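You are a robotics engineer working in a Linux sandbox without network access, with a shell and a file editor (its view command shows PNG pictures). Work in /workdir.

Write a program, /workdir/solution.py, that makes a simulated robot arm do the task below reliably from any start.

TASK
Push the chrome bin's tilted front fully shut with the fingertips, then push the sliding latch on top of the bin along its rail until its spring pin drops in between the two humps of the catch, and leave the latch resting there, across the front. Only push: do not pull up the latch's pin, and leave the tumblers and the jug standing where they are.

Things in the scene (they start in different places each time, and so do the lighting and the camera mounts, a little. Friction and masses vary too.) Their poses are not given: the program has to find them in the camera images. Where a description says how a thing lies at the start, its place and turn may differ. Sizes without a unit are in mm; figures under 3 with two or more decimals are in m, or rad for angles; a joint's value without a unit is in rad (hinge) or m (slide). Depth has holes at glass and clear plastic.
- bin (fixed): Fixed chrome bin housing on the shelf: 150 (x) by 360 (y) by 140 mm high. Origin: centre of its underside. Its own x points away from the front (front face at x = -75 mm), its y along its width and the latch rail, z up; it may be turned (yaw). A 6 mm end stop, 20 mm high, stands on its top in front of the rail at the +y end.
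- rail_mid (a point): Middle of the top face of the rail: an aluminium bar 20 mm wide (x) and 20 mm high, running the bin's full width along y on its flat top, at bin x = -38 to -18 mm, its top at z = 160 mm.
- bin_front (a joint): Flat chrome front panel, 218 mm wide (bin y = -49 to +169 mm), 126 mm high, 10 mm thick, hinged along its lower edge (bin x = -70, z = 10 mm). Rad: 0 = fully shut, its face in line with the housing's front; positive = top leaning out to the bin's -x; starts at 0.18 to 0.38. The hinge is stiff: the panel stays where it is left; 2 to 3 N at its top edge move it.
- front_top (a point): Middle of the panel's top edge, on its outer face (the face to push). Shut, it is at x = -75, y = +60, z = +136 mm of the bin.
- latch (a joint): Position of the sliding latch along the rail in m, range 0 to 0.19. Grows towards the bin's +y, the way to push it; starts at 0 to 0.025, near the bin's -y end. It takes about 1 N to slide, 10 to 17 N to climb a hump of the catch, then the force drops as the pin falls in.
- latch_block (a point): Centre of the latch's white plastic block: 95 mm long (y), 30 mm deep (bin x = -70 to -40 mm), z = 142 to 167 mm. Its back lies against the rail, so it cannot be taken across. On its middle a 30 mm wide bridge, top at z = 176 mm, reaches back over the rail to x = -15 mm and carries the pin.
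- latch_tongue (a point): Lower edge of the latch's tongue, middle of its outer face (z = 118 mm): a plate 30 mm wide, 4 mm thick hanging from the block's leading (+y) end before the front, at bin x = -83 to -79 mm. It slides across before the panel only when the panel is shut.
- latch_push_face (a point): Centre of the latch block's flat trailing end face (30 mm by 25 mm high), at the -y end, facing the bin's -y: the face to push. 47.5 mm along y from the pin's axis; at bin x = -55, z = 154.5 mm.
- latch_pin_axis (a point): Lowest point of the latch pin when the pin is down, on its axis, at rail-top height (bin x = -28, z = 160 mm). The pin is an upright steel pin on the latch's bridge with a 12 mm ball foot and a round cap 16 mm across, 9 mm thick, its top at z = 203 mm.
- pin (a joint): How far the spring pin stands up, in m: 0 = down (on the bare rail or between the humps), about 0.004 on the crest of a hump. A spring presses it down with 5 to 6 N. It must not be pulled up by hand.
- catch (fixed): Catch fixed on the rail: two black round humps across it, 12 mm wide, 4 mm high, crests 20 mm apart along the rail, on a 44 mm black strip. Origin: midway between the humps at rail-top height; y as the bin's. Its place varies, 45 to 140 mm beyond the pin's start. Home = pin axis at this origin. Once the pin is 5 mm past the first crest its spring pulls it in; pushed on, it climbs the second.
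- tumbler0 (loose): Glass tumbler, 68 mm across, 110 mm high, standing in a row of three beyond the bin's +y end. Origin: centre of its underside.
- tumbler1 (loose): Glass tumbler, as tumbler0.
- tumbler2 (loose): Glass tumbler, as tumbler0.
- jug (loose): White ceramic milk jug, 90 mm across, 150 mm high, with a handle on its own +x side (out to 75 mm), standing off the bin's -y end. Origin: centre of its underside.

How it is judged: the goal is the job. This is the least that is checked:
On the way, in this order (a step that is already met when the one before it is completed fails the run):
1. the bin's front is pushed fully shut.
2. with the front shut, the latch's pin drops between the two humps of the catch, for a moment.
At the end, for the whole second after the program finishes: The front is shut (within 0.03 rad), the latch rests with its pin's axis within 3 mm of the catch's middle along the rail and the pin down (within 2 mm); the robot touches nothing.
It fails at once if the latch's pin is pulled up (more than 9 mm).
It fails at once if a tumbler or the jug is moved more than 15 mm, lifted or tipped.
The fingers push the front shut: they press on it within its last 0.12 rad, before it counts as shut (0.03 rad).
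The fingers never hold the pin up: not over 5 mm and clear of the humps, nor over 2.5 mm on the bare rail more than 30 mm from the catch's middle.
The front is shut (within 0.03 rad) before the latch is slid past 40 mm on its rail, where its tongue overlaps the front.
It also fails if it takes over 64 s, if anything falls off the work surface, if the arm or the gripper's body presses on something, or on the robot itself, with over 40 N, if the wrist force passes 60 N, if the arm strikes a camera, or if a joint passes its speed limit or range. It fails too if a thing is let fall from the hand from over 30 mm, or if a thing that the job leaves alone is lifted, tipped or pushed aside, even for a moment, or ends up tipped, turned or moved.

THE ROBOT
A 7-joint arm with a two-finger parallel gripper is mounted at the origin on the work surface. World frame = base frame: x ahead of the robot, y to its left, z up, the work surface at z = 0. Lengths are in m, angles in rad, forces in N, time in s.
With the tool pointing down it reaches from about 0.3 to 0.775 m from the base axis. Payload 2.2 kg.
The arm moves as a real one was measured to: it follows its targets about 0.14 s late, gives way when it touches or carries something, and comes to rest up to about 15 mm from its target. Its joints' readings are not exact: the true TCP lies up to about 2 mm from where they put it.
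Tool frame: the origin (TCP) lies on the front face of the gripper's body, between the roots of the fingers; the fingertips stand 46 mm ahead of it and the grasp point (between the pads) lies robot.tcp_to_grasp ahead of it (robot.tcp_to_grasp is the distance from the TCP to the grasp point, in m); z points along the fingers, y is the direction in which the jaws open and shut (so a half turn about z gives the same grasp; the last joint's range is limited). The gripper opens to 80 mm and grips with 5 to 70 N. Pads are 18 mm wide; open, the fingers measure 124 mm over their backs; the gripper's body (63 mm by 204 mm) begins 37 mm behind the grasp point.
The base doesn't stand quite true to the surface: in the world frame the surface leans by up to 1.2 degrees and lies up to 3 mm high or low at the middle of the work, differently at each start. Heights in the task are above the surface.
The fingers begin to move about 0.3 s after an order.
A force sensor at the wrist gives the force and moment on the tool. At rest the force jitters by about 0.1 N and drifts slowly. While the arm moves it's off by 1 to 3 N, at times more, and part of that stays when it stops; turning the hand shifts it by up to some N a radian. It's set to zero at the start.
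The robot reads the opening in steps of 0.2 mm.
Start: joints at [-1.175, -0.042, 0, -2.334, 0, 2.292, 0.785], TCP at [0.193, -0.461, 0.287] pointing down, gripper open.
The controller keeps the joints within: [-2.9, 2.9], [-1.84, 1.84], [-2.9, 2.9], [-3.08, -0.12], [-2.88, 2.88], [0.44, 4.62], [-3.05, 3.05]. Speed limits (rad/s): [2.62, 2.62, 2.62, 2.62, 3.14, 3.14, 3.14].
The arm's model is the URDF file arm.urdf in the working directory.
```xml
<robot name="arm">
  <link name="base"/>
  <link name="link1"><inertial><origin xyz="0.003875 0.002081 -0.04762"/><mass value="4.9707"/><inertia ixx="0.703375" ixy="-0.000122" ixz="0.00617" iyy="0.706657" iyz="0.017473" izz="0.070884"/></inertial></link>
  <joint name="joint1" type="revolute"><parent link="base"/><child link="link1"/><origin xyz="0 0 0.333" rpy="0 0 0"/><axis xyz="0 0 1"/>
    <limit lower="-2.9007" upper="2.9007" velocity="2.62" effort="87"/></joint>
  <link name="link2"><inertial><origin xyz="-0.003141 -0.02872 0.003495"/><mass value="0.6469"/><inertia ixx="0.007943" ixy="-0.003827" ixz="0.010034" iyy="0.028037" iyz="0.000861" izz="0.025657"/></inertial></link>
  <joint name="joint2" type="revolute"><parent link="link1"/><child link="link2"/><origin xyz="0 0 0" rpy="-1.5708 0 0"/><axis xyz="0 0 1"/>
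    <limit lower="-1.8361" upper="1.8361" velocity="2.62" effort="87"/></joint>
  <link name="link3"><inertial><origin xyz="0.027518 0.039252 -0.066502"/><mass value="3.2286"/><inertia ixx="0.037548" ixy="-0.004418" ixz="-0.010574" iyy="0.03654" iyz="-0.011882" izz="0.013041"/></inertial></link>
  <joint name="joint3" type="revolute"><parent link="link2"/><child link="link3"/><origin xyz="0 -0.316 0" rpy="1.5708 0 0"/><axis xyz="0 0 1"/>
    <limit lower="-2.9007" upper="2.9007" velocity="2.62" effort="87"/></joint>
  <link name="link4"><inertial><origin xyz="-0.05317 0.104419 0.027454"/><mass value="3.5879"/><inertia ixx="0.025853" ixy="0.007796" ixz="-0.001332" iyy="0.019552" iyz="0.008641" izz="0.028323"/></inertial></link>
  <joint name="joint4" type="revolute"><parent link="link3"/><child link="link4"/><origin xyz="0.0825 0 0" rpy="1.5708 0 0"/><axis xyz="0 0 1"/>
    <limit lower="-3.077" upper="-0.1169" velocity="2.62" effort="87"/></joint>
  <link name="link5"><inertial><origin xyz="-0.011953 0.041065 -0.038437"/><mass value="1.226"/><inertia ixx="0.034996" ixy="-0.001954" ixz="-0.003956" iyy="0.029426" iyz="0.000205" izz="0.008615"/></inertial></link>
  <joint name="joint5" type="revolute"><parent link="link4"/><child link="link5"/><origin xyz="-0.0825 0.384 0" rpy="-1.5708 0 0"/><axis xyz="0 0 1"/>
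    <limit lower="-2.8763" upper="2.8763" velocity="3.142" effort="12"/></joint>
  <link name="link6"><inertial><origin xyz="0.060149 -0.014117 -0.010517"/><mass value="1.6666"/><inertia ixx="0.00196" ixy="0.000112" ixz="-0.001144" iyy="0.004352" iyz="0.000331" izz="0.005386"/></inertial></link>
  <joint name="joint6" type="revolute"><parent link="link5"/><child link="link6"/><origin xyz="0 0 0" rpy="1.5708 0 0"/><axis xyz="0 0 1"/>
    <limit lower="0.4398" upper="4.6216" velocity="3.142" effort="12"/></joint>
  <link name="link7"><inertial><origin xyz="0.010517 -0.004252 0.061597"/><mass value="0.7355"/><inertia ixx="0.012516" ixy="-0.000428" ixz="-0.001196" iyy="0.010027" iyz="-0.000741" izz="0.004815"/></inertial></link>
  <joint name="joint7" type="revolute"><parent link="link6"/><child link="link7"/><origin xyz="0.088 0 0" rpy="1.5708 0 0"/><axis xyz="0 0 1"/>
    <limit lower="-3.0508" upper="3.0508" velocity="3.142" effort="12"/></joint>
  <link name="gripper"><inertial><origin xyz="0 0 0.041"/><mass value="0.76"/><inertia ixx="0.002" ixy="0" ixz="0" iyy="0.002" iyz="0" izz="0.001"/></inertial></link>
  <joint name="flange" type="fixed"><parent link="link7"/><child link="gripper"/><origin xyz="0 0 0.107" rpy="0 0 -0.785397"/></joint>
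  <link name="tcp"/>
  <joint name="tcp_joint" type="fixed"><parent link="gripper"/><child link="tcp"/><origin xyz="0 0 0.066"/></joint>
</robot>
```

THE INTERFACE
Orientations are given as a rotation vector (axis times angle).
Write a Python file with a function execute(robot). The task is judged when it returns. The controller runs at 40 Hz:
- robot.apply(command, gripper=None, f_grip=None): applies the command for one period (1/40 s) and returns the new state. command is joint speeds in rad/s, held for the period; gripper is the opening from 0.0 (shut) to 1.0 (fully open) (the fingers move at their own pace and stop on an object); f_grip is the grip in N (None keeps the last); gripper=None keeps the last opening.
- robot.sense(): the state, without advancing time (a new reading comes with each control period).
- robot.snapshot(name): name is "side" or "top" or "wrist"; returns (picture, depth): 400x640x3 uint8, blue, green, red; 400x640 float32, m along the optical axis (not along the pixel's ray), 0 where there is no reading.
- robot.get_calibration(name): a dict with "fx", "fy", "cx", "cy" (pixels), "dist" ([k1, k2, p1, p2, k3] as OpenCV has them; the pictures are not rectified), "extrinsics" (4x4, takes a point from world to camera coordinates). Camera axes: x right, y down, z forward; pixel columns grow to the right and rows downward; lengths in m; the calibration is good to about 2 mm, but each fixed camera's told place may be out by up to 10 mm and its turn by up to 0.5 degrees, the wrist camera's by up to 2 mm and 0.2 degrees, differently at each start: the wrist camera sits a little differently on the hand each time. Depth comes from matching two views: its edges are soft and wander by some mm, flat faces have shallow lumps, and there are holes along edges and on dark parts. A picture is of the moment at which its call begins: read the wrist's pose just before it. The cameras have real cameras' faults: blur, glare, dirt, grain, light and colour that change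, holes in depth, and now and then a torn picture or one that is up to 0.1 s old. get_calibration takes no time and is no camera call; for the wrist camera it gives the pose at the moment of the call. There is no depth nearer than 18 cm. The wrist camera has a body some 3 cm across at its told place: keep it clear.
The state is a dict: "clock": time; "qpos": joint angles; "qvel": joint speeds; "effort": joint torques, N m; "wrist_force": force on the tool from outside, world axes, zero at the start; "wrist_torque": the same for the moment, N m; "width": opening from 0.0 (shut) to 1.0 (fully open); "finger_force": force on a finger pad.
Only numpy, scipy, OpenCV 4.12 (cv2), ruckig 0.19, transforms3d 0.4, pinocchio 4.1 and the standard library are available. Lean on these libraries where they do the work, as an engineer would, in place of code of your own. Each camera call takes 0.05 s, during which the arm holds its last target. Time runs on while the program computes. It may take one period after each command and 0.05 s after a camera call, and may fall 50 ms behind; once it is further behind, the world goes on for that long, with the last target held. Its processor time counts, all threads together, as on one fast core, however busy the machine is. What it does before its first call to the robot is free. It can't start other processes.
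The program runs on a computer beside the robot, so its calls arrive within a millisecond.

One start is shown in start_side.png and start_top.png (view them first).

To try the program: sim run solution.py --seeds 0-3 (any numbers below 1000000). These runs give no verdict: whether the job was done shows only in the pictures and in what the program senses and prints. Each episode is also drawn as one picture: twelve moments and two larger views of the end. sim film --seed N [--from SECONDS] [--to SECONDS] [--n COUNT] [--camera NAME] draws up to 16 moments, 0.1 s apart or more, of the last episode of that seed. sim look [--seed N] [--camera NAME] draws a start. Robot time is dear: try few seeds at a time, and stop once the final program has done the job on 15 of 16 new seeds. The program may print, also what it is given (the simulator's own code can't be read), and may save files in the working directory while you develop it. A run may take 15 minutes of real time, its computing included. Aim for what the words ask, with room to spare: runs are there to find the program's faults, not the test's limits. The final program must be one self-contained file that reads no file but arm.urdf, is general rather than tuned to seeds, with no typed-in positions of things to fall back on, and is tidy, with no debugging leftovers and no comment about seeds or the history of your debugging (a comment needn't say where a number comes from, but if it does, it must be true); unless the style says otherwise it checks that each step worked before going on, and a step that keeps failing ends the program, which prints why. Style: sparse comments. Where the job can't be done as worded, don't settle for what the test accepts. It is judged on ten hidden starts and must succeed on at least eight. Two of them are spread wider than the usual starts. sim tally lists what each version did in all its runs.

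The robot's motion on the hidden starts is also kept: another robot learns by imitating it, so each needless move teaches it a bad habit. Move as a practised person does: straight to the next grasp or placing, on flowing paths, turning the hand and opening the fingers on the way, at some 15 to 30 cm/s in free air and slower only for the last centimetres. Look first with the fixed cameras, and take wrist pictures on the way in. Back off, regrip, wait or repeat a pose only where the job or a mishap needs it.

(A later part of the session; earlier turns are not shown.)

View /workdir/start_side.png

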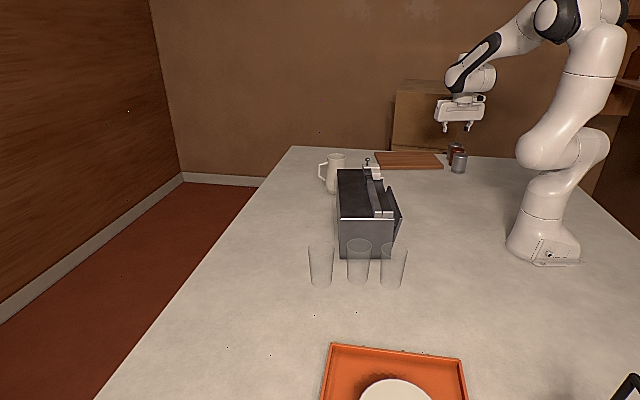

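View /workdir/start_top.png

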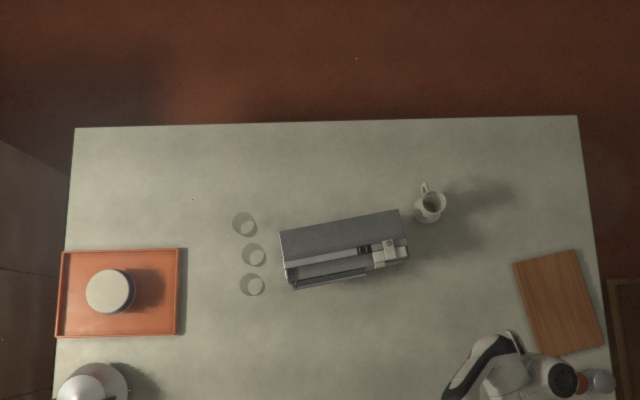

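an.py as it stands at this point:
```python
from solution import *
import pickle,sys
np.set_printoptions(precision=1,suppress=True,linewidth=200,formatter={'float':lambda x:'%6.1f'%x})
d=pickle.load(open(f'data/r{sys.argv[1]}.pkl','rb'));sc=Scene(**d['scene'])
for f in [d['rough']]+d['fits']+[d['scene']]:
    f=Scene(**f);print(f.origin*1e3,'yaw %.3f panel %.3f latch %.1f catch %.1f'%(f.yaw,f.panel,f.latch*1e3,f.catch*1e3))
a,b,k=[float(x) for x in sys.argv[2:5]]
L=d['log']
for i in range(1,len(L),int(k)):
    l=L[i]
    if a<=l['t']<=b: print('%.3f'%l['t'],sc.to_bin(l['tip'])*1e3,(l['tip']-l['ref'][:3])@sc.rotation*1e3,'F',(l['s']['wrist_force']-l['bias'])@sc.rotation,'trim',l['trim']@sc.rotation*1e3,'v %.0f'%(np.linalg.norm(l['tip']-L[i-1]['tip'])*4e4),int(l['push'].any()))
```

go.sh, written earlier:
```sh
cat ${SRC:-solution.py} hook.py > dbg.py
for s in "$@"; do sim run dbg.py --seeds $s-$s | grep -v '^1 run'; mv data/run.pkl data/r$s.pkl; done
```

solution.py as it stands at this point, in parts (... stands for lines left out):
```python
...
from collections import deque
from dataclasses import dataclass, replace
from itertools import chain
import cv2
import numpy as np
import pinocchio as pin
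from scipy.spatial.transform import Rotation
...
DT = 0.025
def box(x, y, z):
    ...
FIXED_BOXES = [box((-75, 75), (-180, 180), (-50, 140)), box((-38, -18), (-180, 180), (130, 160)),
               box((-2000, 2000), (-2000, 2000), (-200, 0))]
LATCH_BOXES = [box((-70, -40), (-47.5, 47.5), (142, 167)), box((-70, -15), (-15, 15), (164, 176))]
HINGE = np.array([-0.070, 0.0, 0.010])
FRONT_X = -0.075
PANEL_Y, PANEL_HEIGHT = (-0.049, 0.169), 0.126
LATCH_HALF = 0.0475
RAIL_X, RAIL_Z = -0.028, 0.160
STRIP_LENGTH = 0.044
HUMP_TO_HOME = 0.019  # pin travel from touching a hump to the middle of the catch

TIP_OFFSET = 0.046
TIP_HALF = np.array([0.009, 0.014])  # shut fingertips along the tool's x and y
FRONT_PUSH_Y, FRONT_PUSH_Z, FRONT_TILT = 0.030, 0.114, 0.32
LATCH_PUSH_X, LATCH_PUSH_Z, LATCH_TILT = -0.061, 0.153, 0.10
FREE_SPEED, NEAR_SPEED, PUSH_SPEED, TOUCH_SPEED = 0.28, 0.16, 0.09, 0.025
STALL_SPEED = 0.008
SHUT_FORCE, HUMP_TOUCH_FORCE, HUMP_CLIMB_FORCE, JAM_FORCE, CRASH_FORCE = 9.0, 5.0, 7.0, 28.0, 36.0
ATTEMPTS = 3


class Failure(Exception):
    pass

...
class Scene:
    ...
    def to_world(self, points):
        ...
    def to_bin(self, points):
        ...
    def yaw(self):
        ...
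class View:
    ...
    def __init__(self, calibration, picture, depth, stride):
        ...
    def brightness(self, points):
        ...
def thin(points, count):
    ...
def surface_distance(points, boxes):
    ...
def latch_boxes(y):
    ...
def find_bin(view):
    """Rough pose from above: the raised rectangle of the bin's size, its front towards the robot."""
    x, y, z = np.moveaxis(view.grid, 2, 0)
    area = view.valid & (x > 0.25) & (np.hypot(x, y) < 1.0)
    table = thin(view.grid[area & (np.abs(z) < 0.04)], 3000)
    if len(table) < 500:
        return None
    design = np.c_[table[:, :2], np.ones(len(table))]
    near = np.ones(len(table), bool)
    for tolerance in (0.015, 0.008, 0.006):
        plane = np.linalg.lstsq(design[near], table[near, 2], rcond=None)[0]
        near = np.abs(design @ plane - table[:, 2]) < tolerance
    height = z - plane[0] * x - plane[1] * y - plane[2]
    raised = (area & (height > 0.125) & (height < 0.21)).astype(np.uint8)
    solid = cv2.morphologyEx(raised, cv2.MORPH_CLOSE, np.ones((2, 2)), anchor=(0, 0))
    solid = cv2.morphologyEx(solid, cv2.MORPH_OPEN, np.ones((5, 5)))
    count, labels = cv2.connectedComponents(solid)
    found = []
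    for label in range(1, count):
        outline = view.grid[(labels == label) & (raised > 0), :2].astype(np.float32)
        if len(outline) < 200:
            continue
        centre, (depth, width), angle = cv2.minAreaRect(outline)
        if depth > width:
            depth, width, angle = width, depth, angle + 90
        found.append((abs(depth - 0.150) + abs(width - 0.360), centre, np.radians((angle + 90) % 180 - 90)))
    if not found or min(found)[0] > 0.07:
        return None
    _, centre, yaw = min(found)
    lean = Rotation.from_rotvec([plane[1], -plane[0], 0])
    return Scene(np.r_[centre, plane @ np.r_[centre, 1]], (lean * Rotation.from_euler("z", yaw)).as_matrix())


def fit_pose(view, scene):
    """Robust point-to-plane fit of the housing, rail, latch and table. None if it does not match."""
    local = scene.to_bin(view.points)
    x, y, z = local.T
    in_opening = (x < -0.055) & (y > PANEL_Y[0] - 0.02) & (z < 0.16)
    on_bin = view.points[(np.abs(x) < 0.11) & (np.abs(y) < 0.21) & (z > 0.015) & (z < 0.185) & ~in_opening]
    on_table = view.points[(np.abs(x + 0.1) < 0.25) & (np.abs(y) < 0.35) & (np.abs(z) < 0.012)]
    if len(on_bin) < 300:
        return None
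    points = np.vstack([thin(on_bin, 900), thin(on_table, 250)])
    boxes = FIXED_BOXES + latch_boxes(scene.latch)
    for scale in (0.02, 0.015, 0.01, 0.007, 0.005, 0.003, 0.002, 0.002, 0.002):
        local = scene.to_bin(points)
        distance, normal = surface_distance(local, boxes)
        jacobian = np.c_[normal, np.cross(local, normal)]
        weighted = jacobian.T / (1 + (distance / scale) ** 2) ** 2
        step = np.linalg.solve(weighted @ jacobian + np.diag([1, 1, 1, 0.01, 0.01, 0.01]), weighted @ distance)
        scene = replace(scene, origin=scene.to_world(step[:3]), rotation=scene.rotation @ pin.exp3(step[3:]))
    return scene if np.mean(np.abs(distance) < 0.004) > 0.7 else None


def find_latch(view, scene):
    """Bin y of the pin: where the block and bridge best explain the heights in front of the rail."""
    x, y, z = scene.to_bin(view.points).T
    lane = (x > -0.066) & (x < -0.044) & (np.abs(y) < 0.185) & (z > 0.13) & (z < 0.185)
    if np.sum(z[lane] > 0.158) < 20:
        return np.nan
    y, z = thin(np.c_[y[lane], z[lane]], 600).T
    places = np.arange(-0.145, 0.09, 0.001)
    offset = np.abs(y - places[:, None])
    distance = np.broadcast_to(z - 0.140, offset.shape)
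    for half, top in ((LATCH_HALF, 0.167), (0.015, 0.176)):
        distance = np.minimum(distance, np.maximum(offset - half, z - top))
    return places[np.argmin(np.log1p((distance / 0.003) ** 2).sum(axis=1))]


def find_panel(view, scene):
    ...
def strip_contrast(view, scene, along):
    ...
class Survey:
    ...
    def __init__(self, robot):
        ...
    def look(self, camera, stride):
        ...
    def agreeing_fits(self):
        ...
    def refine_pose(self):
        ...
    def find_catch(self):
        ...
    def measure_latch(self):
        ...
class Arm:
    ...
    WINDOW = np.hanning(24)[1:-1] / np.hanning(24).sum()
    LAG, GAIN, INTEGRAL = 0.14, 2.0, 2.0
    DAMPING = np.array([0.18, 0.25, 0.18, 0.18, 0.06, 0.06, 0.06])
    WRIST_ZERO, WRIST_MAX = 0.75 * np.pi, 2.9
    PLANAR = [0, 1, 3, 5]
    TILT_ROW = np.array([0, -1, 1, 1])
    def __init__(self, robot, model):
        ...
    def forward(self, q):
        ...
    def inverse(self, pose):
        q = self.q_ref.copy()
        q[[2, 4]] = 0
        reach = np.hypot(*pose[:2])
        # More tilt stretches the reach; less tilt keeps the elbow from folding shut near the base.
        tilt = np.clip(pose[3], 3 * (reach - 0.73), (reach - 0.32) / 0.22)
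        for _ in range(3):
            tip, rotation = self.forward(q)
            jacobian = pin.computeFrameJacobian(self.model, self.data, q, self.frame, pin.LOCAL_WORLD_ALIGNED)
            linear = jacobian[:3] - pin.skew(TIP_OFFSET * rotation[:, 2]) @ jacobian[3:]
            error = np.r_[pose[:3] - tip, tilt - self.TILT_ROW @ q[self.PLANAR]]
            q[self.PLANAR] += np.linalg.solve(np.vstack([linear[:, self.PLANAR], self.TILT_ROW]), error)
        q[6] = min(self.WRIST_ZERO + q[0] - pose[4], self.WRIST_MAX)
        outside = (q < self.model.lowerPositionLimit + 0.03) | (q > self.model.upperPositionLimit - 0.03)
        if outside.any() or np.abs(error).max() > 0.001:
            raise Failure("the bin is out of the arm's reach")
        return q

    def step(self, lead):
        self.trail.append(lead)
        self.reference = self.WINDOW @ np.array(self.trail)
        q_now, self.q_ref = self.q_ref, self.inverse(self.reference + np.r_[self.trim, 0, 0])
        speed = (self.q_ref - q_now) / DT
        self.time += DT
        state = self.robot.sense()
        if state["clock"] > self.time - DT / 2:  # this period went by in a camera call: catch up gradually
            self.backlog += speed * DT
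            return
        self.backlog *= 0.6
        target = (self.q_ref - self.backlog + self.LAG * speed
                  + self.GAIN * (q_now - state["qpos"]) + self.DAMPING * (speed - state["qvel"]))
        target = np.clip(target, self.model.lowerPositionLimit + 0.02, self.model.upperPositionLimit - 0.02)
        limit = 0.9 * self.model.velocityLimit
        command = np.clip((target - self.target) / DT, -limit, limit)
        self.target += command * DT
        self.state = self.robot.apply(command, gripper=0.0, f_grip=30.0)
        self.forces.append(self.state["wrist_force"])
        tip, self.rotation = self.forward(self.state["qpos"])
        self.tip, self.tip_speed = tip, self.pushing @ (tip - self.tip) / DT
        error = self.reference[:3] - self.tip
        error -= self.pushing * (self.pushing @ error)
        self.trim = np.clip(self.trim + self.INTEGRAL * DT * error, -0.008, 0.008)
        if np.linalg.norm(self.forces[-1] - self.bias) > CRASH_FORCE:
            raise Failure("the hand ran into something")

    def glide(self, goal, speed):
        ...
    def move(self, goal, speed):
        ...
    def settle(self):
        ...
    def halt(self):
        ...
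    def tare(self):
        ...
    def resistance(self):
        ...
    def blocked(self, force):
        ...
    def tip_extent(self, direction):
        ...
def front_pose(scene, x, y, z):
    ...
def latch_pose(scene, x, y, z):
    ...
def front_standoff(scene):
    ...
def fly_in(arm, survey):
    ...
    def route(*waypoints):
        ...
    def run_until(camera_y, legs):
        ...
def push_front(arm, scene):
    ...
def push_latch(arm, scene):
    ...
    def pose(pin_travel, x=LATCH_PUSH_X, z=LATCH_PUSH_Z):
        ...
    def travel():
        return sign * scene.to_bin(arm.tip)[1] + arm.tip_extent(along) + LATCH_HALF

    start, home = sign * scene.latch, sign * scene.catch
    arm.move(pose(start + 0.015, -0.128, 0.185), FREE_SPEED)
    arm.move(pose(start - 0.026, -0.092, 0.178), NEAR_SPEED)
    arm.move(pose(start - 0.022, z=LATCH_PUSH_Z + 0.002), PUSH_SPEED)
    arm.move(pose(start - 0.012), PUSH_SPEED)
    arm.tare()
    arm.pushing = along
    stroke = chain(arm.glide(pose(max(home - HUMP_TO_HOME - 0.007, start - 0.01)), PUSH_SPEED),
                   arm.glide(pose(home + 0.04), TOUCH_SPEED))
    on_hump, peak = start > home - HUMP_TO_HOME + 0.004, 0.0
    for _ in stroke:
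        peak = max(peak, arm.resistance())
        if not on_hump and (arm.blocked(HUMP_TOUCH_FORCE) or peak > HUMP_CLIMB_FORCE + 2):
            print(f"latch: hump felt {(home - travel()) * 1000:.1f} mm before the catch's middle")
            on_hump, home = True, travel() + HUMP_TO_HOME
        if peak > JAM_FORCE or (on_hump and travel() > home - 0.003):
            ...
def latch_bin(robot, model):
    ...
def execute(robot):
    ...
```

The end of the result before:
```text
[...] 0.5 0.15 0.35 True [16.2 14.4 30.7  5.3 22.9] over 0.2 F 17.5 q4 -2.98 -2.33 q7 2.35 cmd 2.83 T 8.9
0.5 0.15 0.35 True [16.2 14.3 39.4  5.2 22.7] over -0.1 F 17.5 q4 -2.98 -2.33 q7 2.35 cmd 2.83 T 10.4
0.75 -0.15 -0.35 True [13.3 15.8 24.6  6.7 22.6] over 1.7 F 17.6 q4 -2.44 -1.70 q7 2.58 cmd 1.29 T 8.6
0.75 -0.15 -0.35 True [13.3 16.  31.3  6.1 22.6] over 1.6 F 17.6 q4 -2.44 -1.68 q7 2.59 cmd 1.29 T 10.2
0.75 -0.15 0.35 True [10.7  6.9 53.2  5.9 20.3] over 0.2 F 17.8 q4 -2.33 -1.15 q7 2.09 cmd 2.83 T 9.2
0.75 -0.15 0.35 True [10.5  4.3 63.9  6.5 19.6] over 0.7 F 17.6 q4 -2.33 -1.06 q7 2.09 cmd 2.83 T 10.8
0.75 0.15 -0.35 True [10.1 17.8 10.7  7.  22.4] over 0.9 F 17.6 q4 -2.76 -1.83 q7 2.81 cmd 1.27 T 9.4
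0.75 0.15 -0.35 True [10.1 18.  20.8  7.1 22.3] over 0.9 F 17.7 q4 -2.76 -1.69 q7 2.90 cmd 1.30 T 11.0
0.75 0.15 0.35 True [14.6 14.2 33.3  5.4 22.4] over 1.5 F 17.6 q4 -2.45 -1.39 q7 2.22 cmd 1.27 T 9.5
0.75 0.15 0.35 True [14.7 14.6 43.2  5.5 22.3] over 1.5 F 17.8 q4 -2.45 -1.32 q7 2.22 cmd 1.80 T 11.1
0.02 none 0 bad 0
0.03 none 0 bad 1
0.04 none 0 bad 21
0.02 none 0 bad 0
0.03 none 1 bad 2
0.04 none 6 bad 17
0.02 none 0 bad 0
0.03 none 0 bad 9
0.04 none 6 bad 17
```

```bash
cd /workdir; python3 - <<'E'
s=open('solution.py').read()
def rep(a,b):
    global s
    assert s.count(a)==1,a
    s=s.replace(a,b)
rep('''        reach = np.hypot(*pose[:2])
        # More tilt stretches the reach; less tilt keeps the elbow from folding shut near the base.
        tilt = np.clip(pose[3], 3 * (reach - 0.73), (reach - 0.32) / 0.22)
''','')
rep('tilt - self.TILT_ROW','pose[3] - self.TILT_ROW')
rep('''        self.trail.append(lead)
''','''        reach = np.hypot(*lead[:2])
        # More tilt stretches the reach; less tilt keeps the elbow from folding shut near the base.
        tilt = np.clip(lead[3], 3 * (reach - 0.74), (reach - 0.32) / 0.22)
        self.trail.append(np.r_[lead[:3], tilt, lead[4]])
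''')
rep('(on_hump and travel() > home - 0.003)','(on_hump and travel() + COAST_TIME * arm.tip_speed > home - 0.002)')
rep('STALL_SPEED = 0.008\n','STALL_SPEED, COAST_TIME = 0.008, 0.04\n')
rep('-0.061, 0.153','-0.062, 0.153')
rep('''    solid = cv2.morphologyEx(raised, cv2.MORPH_CLOSE, np.ones((2, 2)), anchor=(0, 0))
    solid = cv2.morphologyEx(solid, cv2.MORPH_OPEN, np.ones((5, 5)))
''','''    solid = cv2.morphologyEx(cv2.medianBlur(raised, 3), cv2.MORPH_OPEN, np.ones((5, 5)))
''')
a=s.index('    local = scene.to_bin(view.points)\n    x, y, z = local.T');b=s.index('def find_latch')
s=s[:a]+'''    boxes = FIXED_BOXES + latch_boxes(scene.latch)
    for margin, count, scales in ((0.05, 400, (0.04, 0.03, 0.02, 0.015, 0.01, 0.01)),
                                  (0.02, 900, (0.01, 0.007, 0.005, 0.003, 0.002, 0.002))):
        x, y, z = scene.to_bin(view.points).T
        in_opening = (x < -0.07 + margin) & (y > PANEL_Y[0] - margin) & (z < 0.16)
        on_bin = (np.abs(x) < 0.075 + margin) & (np.abs(y) < 0.18 + margin) & (z > 0.025) & (z < 0.19) & ~in_opening
        on_table = (np.abs(x + 0.1) < 0.25) & (np.abs(y) < 0.35) & (np.abs(z) < 0.02)
        if on_bin.sum() < 300:
            return None
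        points = np.vstack([thin(view.points[on_bin], count), thin(view.points[on_table], count // 4)])
        for scale in scales:
            local = scene.to_bin(points)
            distance, normal = surface_distance(local, boxes)
            jacobian = np.c_[normal, np.cross(local, normal)]
            weighted = jacobian.T / (1 + (distance / scale) ** 2) ** 2
            step = np.linalg.solve(weighted @ jacobian + np.diag([1, 1, 1, 0.01, 0.01, 0.01]), weighted @ distance)
            scene = replace(scene, origin=scene.to_world(step[:3]), rotation=scene.rotation @ pin.exp3(step[3:]))
    return scene if np.mean(np.abs(distance) < 0.004) > 0.75 else None


'''+s[b:]
open('solution.py','w').write(s)
E
cat >> t.py <<'E'
for s in range(8):
    d=pickle.load(open(f'data/s{s}.pkl','rb'));v=S.View(d['top'][1],*d['top'][0],2); sc=S.find_bin(v);print(sc.origin*1e3,'%.3f'%sc.yaw,S.find_latch(v,sc))
E
OMP_NUM_THREADS=1 python3 t.py
```

```text
0.65 0 0 True [15.7 14.9 29.2  6.3 22.7] over 0.2 F 17.6 q4 -2.66 -2.06 q7 2.41 cmd 1.26 T 8.6
0.65 0 0 True [15.5 15.1 37.   6.2 22.6] over -0.2 F 17.5 q4 -2.69 -2.02 q7 2.41 cmd 1.21 T 10.3
0.5 -0.15 -0.35 True [14.8 15.  27.2  6.5 23.3] over -0.8 F 17.6 q4 -2.98 -2.33 q7 2.50 cmd 1.70 T 8.0
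0.5 -0.15 -0.35 True [14.5 14.9 34.2  6.4 23.2] over -0.4 F 17.6 q4 -2.98 -2.33 q7 2.51 cmd 1.70 T 9.6
0.5 -0.15 0.35 True [ 9.7 11.4 60.7  6.3 21.7] over -0.3 F 17.4 q4 -2.93 -2.09 q7 2.08 cmd 1.46 T 8.2
0.5 -0.15 0.35 True [ 9.6 12.1 67.2  6.9 21.6] over -1.1 F 17.6 q4 -2.97 -1.99 q7 2.08 cmd 1.46 T 9.8
0.5 0.15 -0.35 True [ 9.3 18.1  9.7  6.7 22.6] over -1.3 F 17.7 q4 -2.95 -2.33 q7 2.86 cmd 1.55 T 9.1
0.5 0.15 -0.35 True [ 9.2 13.5 13.1  6.6 22.5] over -1.6 F 17.6 q4 -2.96 -2.33 q7 2.90 cmd 1.56 T 10.7
0.5 0.15 0.35 True [16.2 14.4 30.6  6.3 23.1] over -0.5 F 17.5 q4 -2.98 -2.33 q7 2.35 cmd 1.82 T 8.8
0.5 0.15 0.35 True [16.  14.3 39.3  6.2 22.9] over -0.8 F 17.5 q4 -2.98 -2.33 q7 2.35 cmd 1.49 T 10.4
0.75 -0.15 -0.35 True [13.3 15.8 24.6  7.7 22.8] over 0.6 F 17.7 q4 -2.44 -1.70 q7 2.58 cmd 1.29 T 8.5
0.75 -0.15 -0.35 True [13.3 16.  31.3  7.1 22.8] over 1.1 F 17.7 q4 -2.44 -1.69 q7 2.59 cmd 1.29 T 10.2
0.75 -0.15 0.35 True [10.7  8.3 53.2  6.8 20.6] over -0.7 F 17.7 q4 -2.33 -1.08 q7 2.09 cmd 2.17 T 9.2
0.75 -0.15 0.35 True [10.5  5.4 63.9  7.4 18.5] over -0.5 F 17.6 q4 -2.33 -0.99 q7 2.09 cmd 2.17 T 10.8
0.75 0.15 -0.35 True [10.1 17.8 10.7  7.  22.6] over 0.2 F 17.6 q4 -2.76 -1.83 q7 2.81 cmd 1.27 T 9.3
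0.75 0.15 -0.35 True [10.1 18.  20.8  7.1 22.6] over -0.6 F 17.6 q4 -2.76 -1.70 q7 2.90 cmd 1.30 T 10.9
0.75 0.15 0.35 True [14.6 14.3 33.3  6.4 22.7] over 0.2 F 17.6 q4 -2.45 -1.40 q7 2.22 cmd 1.27 T 9.5
0.75 0.15 0.35 True [14.7 14.6 43.2  6.4 22.5] over 1.0 F 17.8 q4 -2.45 -1.32 q7 2.22 cmd 1.27 T 11.1
0.02 none 0 bad 0
0.03 none 0 bad 0
0.04 none 0 bad 0
0.02 none 0 bad 0
0.03 none 0 bad 0
0.04 none 0 bad 0
0.02 none 0 bad 0
0.03 none 0 bad 0
0.04 none 0 bad 0
[653.9  23.3   2.6] -0.231 -0.12199999999999997
[593.7 107.   -2.5] 0.184 -0.11099999999999996
[673.3  35.8   6.3] -0.190 -0.10499999999999995
[609.5  26.9   1.6] 0.051 -0.11599999999999996
[588.3 -38.9  -6.5] -0.232 -0.11899999999999997
[704.  -43.3  -4.4] -0.130 -0.10399999999999995
[549.  -25.4   6.2] -0.056 -0.11999999999999997
[633.5  94.1   1.4] -0.163 -0.11799999999999997
```

```bash
cd /workdir; cat > sm.py <<'E'
import sys,pickle,numpy as np,clr,solution as S
np.set_printoptions(precision=1,suppress=True,linewidth=200)
for s in sys.argv[1:]:
    d=pickle.load(open(f'data/r{s}.pkl','rb'));sc=S.Scene(**d['scene']);L=list({l['s']['clock']:l for l in d['log'][::-1]}.values())[::-1];lat=d['fits'][-1]['latch'];l0=lat;E=[];er=[]
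    for l in L:
        p=sc.to_bin(l['tip']);side=abs(l['push']@sc.rotation[:,1])>.5
        if side: lat=max(lat,p[1]+.0565)
        c=list(clr.clear(sc,l['tip'],l['R'],lat))
        if side or lat>l0: c[4]=1
        E.append(c)
        if not l['push'].any(): er.append(np.linalg.norm(l['tip']-l['ref'][:3]))
    O=np.array([f['origin'] for f in d['fits']]);T=np.array([l['target'] for l in L])
    print(s,'bin',sc.origin*1e3,'yaw %.2f panel %.2f latch0 %.0f catch %.0f'%(sc.yaw,sc.panel,l0*1e3,sc.catch*1e3),'top err %.0f'%(np.linalg.norm(d['rough']['origin']-sc.origin)*1e3),'fits',np.linalg.norm(O-sc.origin,axis=1)*1e3,'clear',np.min(E,0)*1e3,'err %.1f'%(max(er)*1e3),'finger end %.1f'%((lat-sc.catch)*1e3),'cmd %.2f'%(abs(np.diff(T,axis=0)).max()*40),'pics',len(d['pics']))
E
sh go.sh 1 4 6; python3 sm.py 1 4 6; python3 an.py 6 0 20 3
```

```text
seed 1: ran (4.33 s)
  peaks (forces smoothed over 0.04 s; joint_speed as a share of its limit): {'wrist_N': 39.01, 'joint_speed': 0.4}
  printed:
    Stopped: the hand ran into something
seed 1 drawn, picture: /workdir/pics/film_13_1.png
seed 4: ran (10.15 s)
  peaks (forces smoothed over 0.04 s; joint_speed as a share of its limit): {'wrist_N': 17.55, 'joint_speed': 0.46}
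  printed:
    front: stop felt 1.2 mm from the housing's face
    latch: hump felt 15.3 mm before the catch's middle
    latch: pushed with up to 17.6 N
    latch: seen -1.7 mm from the catch's middle
    Done: the front is shut and latched
seed 4 drawn, picture: /workdir/pics/film_14_4.png
seed 6: ran (10.35 s)
  peaks (forces smoothed over 0.04 s; joint_speed as a share of its limit): {'wrist_N': 16.78, 'joint_speed': 0.41}
  printed:
    front: stop felt -0.2 mm from the housing's face
    latch: hump felt 17.6 mm before the catch's middle
    latch: pushed with up to 17.4 N
    latch: seen -3.4 mm from the catch's middle
    Done: the front is shut and latched
seed 6 drawn, picture: /workdir/pics/film_15_6.png
1 bin [603.1  91.7   0.5] yaw 0.20 panel 0.05 latch0 -111 catch -29 top err 18 fits [0.1 0.1] clear [43.4 91.6 66.7 43.2 78. ] err 8.1 finger end -82.0 cmd 2.36 pics 5
4 bin [595.3 -41.7   1.4] yaw -0.18 panel 0.28 latch0 -118 catch -30 top err 11 fits [0.3 0.2 0.2] clear [16.6 16.3 28.8  6.6 23.2] err 9.7 finger end -0.9 cmd 2.78 pics 6
6 bin [552.4 -23.5   4.6] yaw -0.06 panel 0.32 latch0 -116 catch -13 top err 4 fits [0.5 0.2 0.4] clear [18.1 15.2 31.9  6.1 23. ] err 8.8 finger end -1.8 cmd 2.83 pics 6
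[ 549.0  -25.4    6.2] yaw -0.056 panel nan latch -120.0 catch nan
[ 552.9  -23.5    4.6] yaw -0.057 panel nan latch -116.0 catch nan
[ 552.3  -23.6    4.6] yaw -0.056 panel nan latch -116.0 catch nan
[ 552.1  -23.4    4.7] yaw -0.054 panel 0.323 latch -116.0 catch nan
[ 552.4  -23.5    4.6] yaw -0.056 panel 0.323 latch -16.0 catch -12.6
0.100 [-338.4 -457.0  231.5] [  -0.0   -0.1   -0.0] F [   0.1   -0.1   -0.0] trim [   0.0    0.0    0.0] v 0 0
0.175 [-338.3 -456.9  231.4] [  -0.5   -0.9   -0.2] F [  -0.3   -0.4    0.1] trim [   0.0    0.1    0.0] v 3 0
0.250 [-337.1 -455.7  230.9] [  -1.2   -3.0   -1.1] F [  -1.3   -1.0    0.1] trim [   0.2    0.4    0.1] v 40 0
0.325 [-332.2 -451.0  230.9] [  -0.4   -5.9   -2.1] F [  -0.3   -3.4   -0.8] trim [   0.3    1.2    0.4] v 121 0
0.400 [-324.1 -439.3  232.4] [   1.0   -6.3   -2.3] F [   0.2   -2.5   -0.3] trim [   0.2    2.1    0.7] v 227 0
0.475 [-314.2 -421.3  234.6] [   2.1   -4.1   -2.2] F [   0.8   -3.1   -2.4] trim [  -0.0    2.9    1.1] v 292 0
0.550 [-303.8 -401.1  237.4] [   2.8   -1.6   -1.7] F [   1.7    1.6   -0.8] trim [  -0.4    3.2    1.4] v 308 0
0.625 [-294.1 -381.1  240.4] [   2.5    0.3   -1.1] F [   1.7    0.6   -0.4] trim [  -0.8    3.3    1.5] v 294 0
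0.700 [-284.8 -362.3  243.1] [   1.7    0.9   -0.8] F [   1.4    0.0    0.6] trim [  -1.1    3.1    1.7] v 276 0
0.775 [-275.0 -344.3  245.9] [   1.4    0.7   -0.5] F [  -1.0   -2.9    3.9] trim [  -1.4    3.0    1.8] v 277 0
0.850 [-265.2 -326.0  248.4] [   1.3    0.9   -0.4] F [   1.1   -0.3    0.7] trim [  -1.6    2.9    1.8] v 280 0
0.925 [-255.4 -307.8  250.9] [   1.0    1.0   -0.3] F [   0.6    0.4   -1.1] trim [  -1.7    2.8    1.9] v 277 0
1.000 [-246.2 -290.0  253.3] [   0.1    0.6   -0.3] F [   2.1    1.9    0.8] trim [  -1.7    2.7    1.9] v 806 0
1.075 [-237.4 -273.6  255.7] [  -1.1   -1.2   -0.3] F [  -0.2   -3.6   -0.4] trim [  -1.6    2.8    1.9] v 266 0
1.150 [-225.4 -253.6  258.5] [   1.2    0.6    0.3] F [   6.6    0.2    1.8] trim [  -1.6    2.9    1.9] v 326 0
1.225 [-218.8 -239.9  259.8] [  -1.1   -4.3   -0.3] F [   3.9    1.0    2.1] trim [  -1.8    2.7    1.9] v 0 0
1.300 [-211.0 -217.6  261.1] [  -0.6   -0.9    0.0] F [   2.5   -1.9   -0.1] trim [  -1.8    2.7    1.9] v 207 0
1.375 [-204.8 -198.5  261.4] [  -0.3   -1.3    0.2] F [   2.9   -4.2   -0.3] trim [  -1.7    3.0    1.9] v 309 0
1.450 [-198.6 -175.1  261.1] [   1.4    2.2    0.2] F [   5.0    1.6    0.9] trim [  -1.8    2.8    1.8] v 307 0
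1.525 [-196.2 -161.9  260.6] [  -0.1   -4.7    0.5] F [  -0.4   -2.1    0.4] trim [  -2.0    2.6    1.8] v 0 0
1.600 [-193.2 -138.5  259.4] [  -0.8   -1.4    0.1] F [  -1.0   -4.0    2.0] trim [  -1.9    2.6    1.8] v 222 0
1.675 [-190.0 -117.6  258.3] [  -1.3   -0.6   -0.1] F [  -1.3   -3.5    1.4] trim [  -1.7    2.9    1.8] v 319 0
1.750 [-185.1  -94.0  257.6] [  -0.1    2.8    0.1] F [   1.8    0.4   -1.2] trim [  -1.6    2.6    1.8] v 303 0
1.825 [-181.6  -74.9  257.0] [  -0.3    2.4    1.3] F [   1.5   -1.2    1.1] trim [  -1.6    2.2    1.7] v 246 0
1.900 [-180.9  -62.6  255.3] [  -3.0   -3.5    3.7] F [   0.7   -0.9    1.3] trim [  -1.5    1.9    1.5] v 0 0
1.975 [-180.4  -40.2  247.5] [  -5.7    3.2    4.0] F [   0.7    0.8    0.5] trim [  -1.0    1.6    1.1] v 216 0
2.050 [-176.5  -28.8  237.0] [  -4.7    1.7    6.0] F [   0.2   -0.3    2.4] trim [  -0.2    1.3    0.3] v 237 0
2.125 [-172.2  -18.0  219.6] [  -2.9    1.6    4.6] F [   0.6    0.8    0.5] trim [   0.3    1.0   -0.5] v 288 0
2.200 [-168.2   -8.7  200.8] [  -1.4    1.2    3.7] F [   1.6   -0.0   -1.7] trim [   0.6    0.8   -1.1] v 285 0
2.275 [-165.9   -0.4  180.9] [  -1.6    0.2    2.0] F [   2.4   -0.8    0.5] trim [   0.8    0.8   -1.5] v 288 0
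2.350 [-162.9    8.7  162.7] [  -1.2    0.6    0.9] F [   1.4    0.7    1.0] trim [   1.0    0.7   -1.7] v 266 0
2.425 [-161.0   16.5  146.0] [  -1.9    0.8   -0.5] F [   0.4    0.3   -0.3] trim [   1.1    0.6   -1.7] v 235 1
2.500 [-158.0   22.2  132.4] [  -1.9    0.7   -1.4] F [   0.7   -1.7    0.9] trim [   1.1    0.5   -1.5] v 183 1
2.575 [-154.1   26.3  122.4] [  -1.6    0.6   -2.1] F [   1.0   -0.5    1.3] trim [   1.1    0.4   -1.2] v 138 1
2.650 [-149.5   28.5  116.2] [  -1.4    0.4   -2.4] F [  -0.4   -0.7    1.1] trim [   1.1    0.3   -0.8] v 96 1
2.725 [-143.9   29.3  113.5] [  -1.4   -0.1   -2.0] F [   0.9   -0.2   -0.8] trim [   1.1    0.3   -0.5] v 81 1
2.800 [-137.4   29.9  113.3] [  -1.1   -0.0   -0.9] F [  -0.5   -1.3    0.6] trim [   1.1    0.3   -0.3] v 91 1
2.875 [-130.7   30.4  114.0] [  -1.1    0.4    0.0] F [  -0.3   -0.5    0.5] trim [   1.1    0.3   -0.3] v 87 1
2.950 [-124.7   30.4  114.2] [  -1.7    0.4    0.2] F [  -5.0   -0.9    2.3] trim [   1.1    0.2   -0.3] v 74 1
3.025 [-119.1   30.6  114.5] [  -2.8    0.6    0.5] F [  -5.3   -0.7    2.9] trim [   1.1    0.1   -0.4] v 80 1
3.100 [-112.9   30.8  114.7] [  -3.2    0.8    0.7] F [  -3.9    0.5    3.3] trim [   1.1    0.0   -0.5] v 84 1
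3.175 [-106.3   30.8  114.7] [  -2.7    0.8    0.7] F [  -3.4    0.9    4.0] trim [   1.1   -0.1   -0.6] v 88 1
3.250 [-100.3   30.9  114.8] [  -1.8    0.9    0.8] F [  -3.5   -0.0    4.0] trim [   1.1   -0.2   -0.7] v 74 1
3.325 [ -95.9   30.9  114.6] [  -1.3    0.9    0.6] F [  -2.5    0.2    4.1] trim [   1.1   -0.4   -0.8] v 52 1
3.400 [ -92.9   30.8  114.5] [  -1.0    0.8    0.5] F [  -2.9    0.2    3.6] trim [   1.1   -0.5   -0.9] v 35 1
3.475 [ -90.9   30.8  114.3] [  -1.2    0.8    0.3] F [  -2.8    0.1    3.4] trim [   1.1   -0.6   -0.9] v 23 1
3.550 [ -89.3   30.8  114.3] [  -1.4    0.8    0.3] F [  -2.5   -0.8    2.6] trim [   1.1   -0.7   -1.0] v 21 1
3.625 [ -88.1   30.8  114.1] [  -2.0    0.8    0.1] F [ -11.9   -0.3   11.8] trim [   1.1   -0.8   -1.0] v 9 1
3.700 [ -88.1   30.8  114.1] [  -2.0    0.8    0.1] F [ -11.7   -0.0   11.7] trim [   1.1   -1.0   -1.0] v 0 1
3.775 [ -88.1   30.8  114.1] [  -1.0    0.8   -0.1] F [ -11.6   -0.3   11.7] trim [   1.1   -1.1   -1.0] v 0 1
3.850 [ -88.6   30.7  113.8] [   1.4    0.8   -0.8] F [  -0.0   -0.0    0.2] trim [   1.0   -1.2   -0.9] v 12 0
3.925 [ -90.7   29.9  113.1] [   4.7    1.1   -3.3] F [   1.6    0.2   -1.3] trim [   0.5   -1.3   -0.6] v 45 0
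4.000 [ -96.0   27.1  115.7] [   6.6    1.8   -5.1] F [   0.5    0.9   -1.0] trim [  -0.4   -1.6    0.1] v 115 0
4.075 [-104.3   20.7  123.3] [   6.4    2.1   -5.0] F [  -1.1   -0.2    0.2] trim [  -1.4   -1.9    0.9] v 202 0
4.150 [-114.9    9.5  133.5] [   3.0    1.4   -4.7] F [   0.7    1.4   -1.5] trim [  -2.1   -2.1    1.6] v 264 0
4.225 [-123.3   -5.4  145.7] [  -0.1    0.4   -2.8] F [   0.1    0.3    2.2] trim [  -2.2   -2.2    2.1] v 287 0
4.300 [-129.1  -22.8  156.7] [  -2.6   -0.4   -0.4] F [  -0.8    2.1    3.1] trim [  -1.9   -2.2    2.3] v 281 0
4.375 [-132.8  -41.5  163.9] [  -4.6   -0.7    0.6] F [   0.0    2.8    1.3] trim [  -1.3   -2.1    2.3] v 269 0
4.450 [-132.7  -61.1  168.9] [  -4.1   -0.8    1.2] F [  -0.2    2.7    0.7] trim [  -0.7   -2.0    2.1] v 273 0
4.525 [-131.8  -81.3  173.4] [  -3.3   -0.9    2.0] F [  -0.9   -1.6    1.1] trim [  -0.2   -1.9    1.9] v 277 0
4.600 [-132.1 -101.3  177.1] [  -3.7   -0.9    2.2] F [  -0.7   -1.4    0.8] trim [   0.4   -1.7    1.5] v 269 0
4.675 [-131.0 -121.0  180.6] [  -3.2   -1.0    2.4] F [  -0.5   -0.9    1.9] trim [   0.9   -1.6    1.2] v 266 0
4.750 [-129.3 -139.5  183.5] [  -3.0   -1.5    2.7] F [   0.4   -1.6    1.6] trim [   1.3   -1.4    0.8] v 240 0
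4.825 [-125.9 -155.3  184.8] [  -2.9   -1.8    2.5] F [   0.2   -0.7    0.6] trim [   1.8   -1.1    0.4] v 205 0
4.900 [-119.6 -167.6  184.8] [  -1.7   -1.6    2.3] F [   0.2   -0.0   -0.8] trim [   2.1   -0.9    0.0] v 176 0
4.975 [-111.9 -176.9  183.4] [  -0.8   -0.8    1.8] F [   0.5   -1.2   -0.0] trim [   2.3   -0.7   -0.3] v 159 0
5.050 [-103.9 -184.6  181.0] [  -0.1   -0.2    1.0] F [  -0.3   -1.1    0.6] trim [   2.3   -0.7   -0.4] v 148 0
5.125 [ -96.2 -191.0  178.4] [   0.5   -0.2    0.5] F [   2.1   -1.9   -1.8] trim [   2.3   -0.7   -0.5] v 131 0
5.200 [ -89.6 -195.2  175.2] [   0.6   -0.4    0.2] F [  -0.5   -1.5   -0.6] trim [   2.2   -0.6   -0.6] v 103 0
5.275 [ -84.5 -197.1  171.4] [  -0.2   -0.6   -0.3] F [   0.7   -0.3   -1.1] trim [   2.2   -0.5   -0.6] v 84 0
5.350 [ -79.6 -197.8  167.6] [  -0.9   -1.1   -0.2] F [   0.7   -1.0   -1.0] trim [   2.3   -0.4   -0.5] v 85 0
5.425 [ -74.2 -196.5  163.6] [  -0.6   -0.6   -0.3] F [   0.2   -1.0   -0.1] trim [   2.4   -0.3   -0.5] v 93 0
5.500 [ -69.1 -194.9  159.7] [  -0.1   -0.4   -0.5] F [   0.1    0.3    1.7] trim [   2.4   -0.2   -0.4] v 84 1
5.575 [ -65.0 -193.1  156.4] [   0.5   -1.1   -0.7] F [   0.2   -0.7    1.7] trim [   2.4   -0.2   -0.3] v 71 1
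5.650 [ -62.3 -189.6  153.9] [   1.0   -1.5   -1.1] F [  -0.4    0.7    0.9] trim [   2.3   -0.2   -0.2] v 69 1
5.725 [ -60.5 -184.5  152.9] [   1.8   -1.6   -0.8] F [  -0.8    0.9    1.3] trim [   2.0   -0.2   -0.0] v 78 1
5.800 [ -59.3 -178.4  152.2] [   2.7   -1.7   -1.0] F [  -1.6    0.1    1.4] trim [   1.7   -0.2    0.1] v 86 1
5.875 [ -58.6 -172.0  151.0] [   3.4   -1.8   -2.1] F [  -0.2    0.7    0.2] trim [   1.2   -0.2    0.3] v 87 1
5.950 [ -58.6 -166.0  151.0] [   3.4   -2.4   -2.0] F [   0.5   -0.7    0.2] trim [   0.7   -0.2    0.6] v 80 1
6.025 [ -59.3 -159.5  151.3] [   2.7   -2.5   -1.7] F [  -0.1   -2.4    0.1] trim [   0.2   -0.2    0.9] v 91 1
6.100 [ -59.6 -152.7  151.5] [   2.4   -2.3   -1.5] F [  -1.2   -1.3    1.2] trim [  -0.1   -0.2    1.2] v 91 1
6.175 [ -59.9 -146.0  151.6] [   2.1   -2.2   -1.4] F [  -0.1   -1.1   -0.1] trim [  -0.5   -0.2    1.4] v 88 1
6.250 [ -60.2 -139.5  151.8] [   1.8   -2.3   -1.2] F [  -0.1   -0.5    1.8] trim [  -0.8   -0.2    1.6] v 88 1
6.325 [ -60.5 -132.8  152.0] [   1.5   -2.2   -1.0] F [   0.0   -0.2   -0.2] trim [  -1.0   -0.2    1.7] v 89 1
6.400 [ -60.7 -126.2  152.1] [   1.3   -2.2   -0.9] F [  -0.4   -0.2    0.3] trim [  -1.2   -0.2    1.9] v 89 1
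6.475 [ -60.9 -119.5  152.2] [   1.1   -2.1   -0.8] F [   0.1   -0.5   -0.3] trim [  -1.4   -0.2    2.0] v 89 1
6.550 [ -61.1 -113.0  152.3] [   0.9   -2.0   -0.7] F [  -0.2   -1.8    0.5] trim [  -1.5   -0.2    2.1] v 87 1
6.625 [ -61.3 -106.7  152.4] [   0.7   -1.7   -0.6] F [  -0.3   -2.0   -0.3] trim [  -1.6   -0.2    2.2] v 82 1
6.700 [ -61.4 -101.3  152.5] [   0.6   -1.3   -0.5] F [  -0.2    0.4   -0.4] trim [  -1.7   -0.2    2.3] v 67 1
6.775 [ -61.6  -97.3  152.7] [   0.4   -1.2   -0.3] F [   0.4    0.0    0.9] trim [  -1.8   -0.2    2.3] v 46 1
6.850 [ -61.8  -94.7  152.7] [   0.2   -1.4   -0.3] F [  -0.1    0.0    0.8] trim [  -1.8   -0.2    2.4] v 29 1
6.925 [ -61.8  -93.0  152.8] [   0.2   -1.7   -0.2] F [  -0.0   -0.6    0.9] trim [  -1.9   -0.2    2.4] v 21 1
7.000 [ -61.9  -91.4  152.8] [   0.1   -2.1   -0.2] F [  -0.5   -0.7    0.8] trim [  -1.9   -0.2    2.4] v 21 1
7.075 [ -61.9  -89.7  152.8] [   0.1   -2.2   -0.2] F [  -0.8   -0.4    0.6] trim [  -1.9   -0.2    2.5] v 24 1
7.150 [ -61.9  -88.2  152.8] [   0.1   -2.6   -0.2] F [  -0.2   -5.0   -0.1] trim [  -1.9   -0.2    2.5] v 11 1
7.225 [ -61.9  -88.0  152.8] [   0.1   -4.3   -0.2] F [  -0.6   -6.7   -0.0] trim [  -1.9   -0.2    2.5] v 4 1
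7.300 [ -61.9  -87.8  152.8] [   0.1   -5.9   -0.2] F [   0.1   -9.2   -0.1] trim [  -2.0   -0.2    2.5] v 4 1
7.375 [ -61.9  -87.1  152.8] [   0.1   -7.1   -0.2] F [  -0.4  -12.4   -0.4] trim [  -2.0   -0.2    2.6] v 16 1
7.450 [ -61.9  -86.7  152.8] [   0.1   -8.6   -0.2] F [  -0.7  -13.5    0.2] trim [  -2.0   -0.2    2.6] v 7 1
7.525 [ -62.0  -86.4  152.8] [   0.0  -10.2   -0.2] F [   0.1  -15.9   -1.0] trim [  -2.0   -0.2    2.6] v 4 1
7.600 [ -62.0  -86.1  152.8] [   0.0  -11.7   -0.2] F [   0.6   -9.7   -1.5] trim [  -2.0   -0.2    2.7] v 9 1
7.675 [ -61.8  -81.1  152.8] [   0.2   -8.6   -0.2] F [  -0.6   -3.8    0.7] trim [  -2.0   -0.2    2.7] v 91 1
7.750 [ -61.9  -73.8  152.8] [   0.1   -3.1   -0.2] F [  -0.3    1.4    1.0] trim [  -2.0   -0.2    2.7] v 89 1
7.825 [ -62.1  -70.9  152.9] [  -0.1   -0.1   -0.1] F [  -0.9    1.6    0.8] trim [  -2.0   -0.2    2.7] v 9 1
7.900 [ -62.2  -71.6  153.0] [  -0.2    0.1   -0.0] F [  -0.9    0.1    1.1] trim [  -2.0   -0.2    2.7] v 7 1
7.975 [ -62.3  -72.5  153.0] [  -0.2    1.8   -0.2] F [  -0.9    1.2    0.8] trim [  -2.0   -0.4    2.7] v 22 0
8.050 [ -62.8  -77.0  153.4] [  -0.1    2.1   -0.9] F [  -0.4    1.2   -0.7] trim [  -1.9   -0.7    2.8] v 82 0
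8.125 [ -63.2  -85.0  156.2] [   1.6    0.3   -1.7] F [  -1.0    0.3    0.5] trim [  -2.1   -0.9    3.1] v 127 0
8.200 [ -65.4  -93.1  162.6] [   3.3   -1.2   -2.2] F [  -0.0   -0.4   -0.2] trim [  -2.5   -0.8    3.4] v 151 0
8.275 [ -71.1  -99.4  172.9] [   3.5   -1.6   -2.3] F [   0.6    0.4   -0.9] trim [  -3.0   -0.5    3.7] v 194 0
8.350 [ -79.2 -104.0  186.5] [   2.6   -1.4   -1.4] F [  -0.6   -1.1    1.8] trim [  -3.5   -0.3    4.0] v 232 0
8.425 [ -88.6 -107.6  201.7] [   1.1   -0.5    0.0] F [  -0.9    2.5    1.7] trim [  -3.7   -0.2    4.1] v 244 0
8.500 [ -97.6 -111.5  216.5] [  -0.1   -0.0    1.0] F [  -1.7    1.3    0.8] trim [  -3.8   -0.2    3.9] v 232 0
8.575 [-105.5 -115.9  230.5] [  -0.4   -0.3    1.7] F [  -1.4    0.8    1.1] trim [  -3.7   -0.1    3.7] v 217 0
8.650 [-112.8 -119.6  242.8] [  -1.3   -0.5    2.7] F [  -0.6   -0.3    3.3] trim [  -3.6   -0.1    3.4] v 183 0
8.725 [-118.3 -121.9  251.5] [  -2.2   -0.3    3.3] F [  -1.9   -0.1    2.7] trim [  -3.3   -0.0    2.9] v 118 0
8.800 [-120.9 -123.2  256.0] [  -2.1   -0.0    3.2] F [  -1.3    0.2    1.5] trim [  -2.9   -0.0    2.4] v 49 0
8.875 [-121.2 -123.5  257.0] [  -1.4    0.2    2.4] F [  -0.7    0.3    1.1] trim [  -2.7   -0.0    2.0] v 1 0
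8.950 [-121.5 -123.4  256.7] [  -1.5    0.4    1.7] F [  -1.1    0.8    1.0] trim [  -2.5   -0.1    1.7] v 5 0
```

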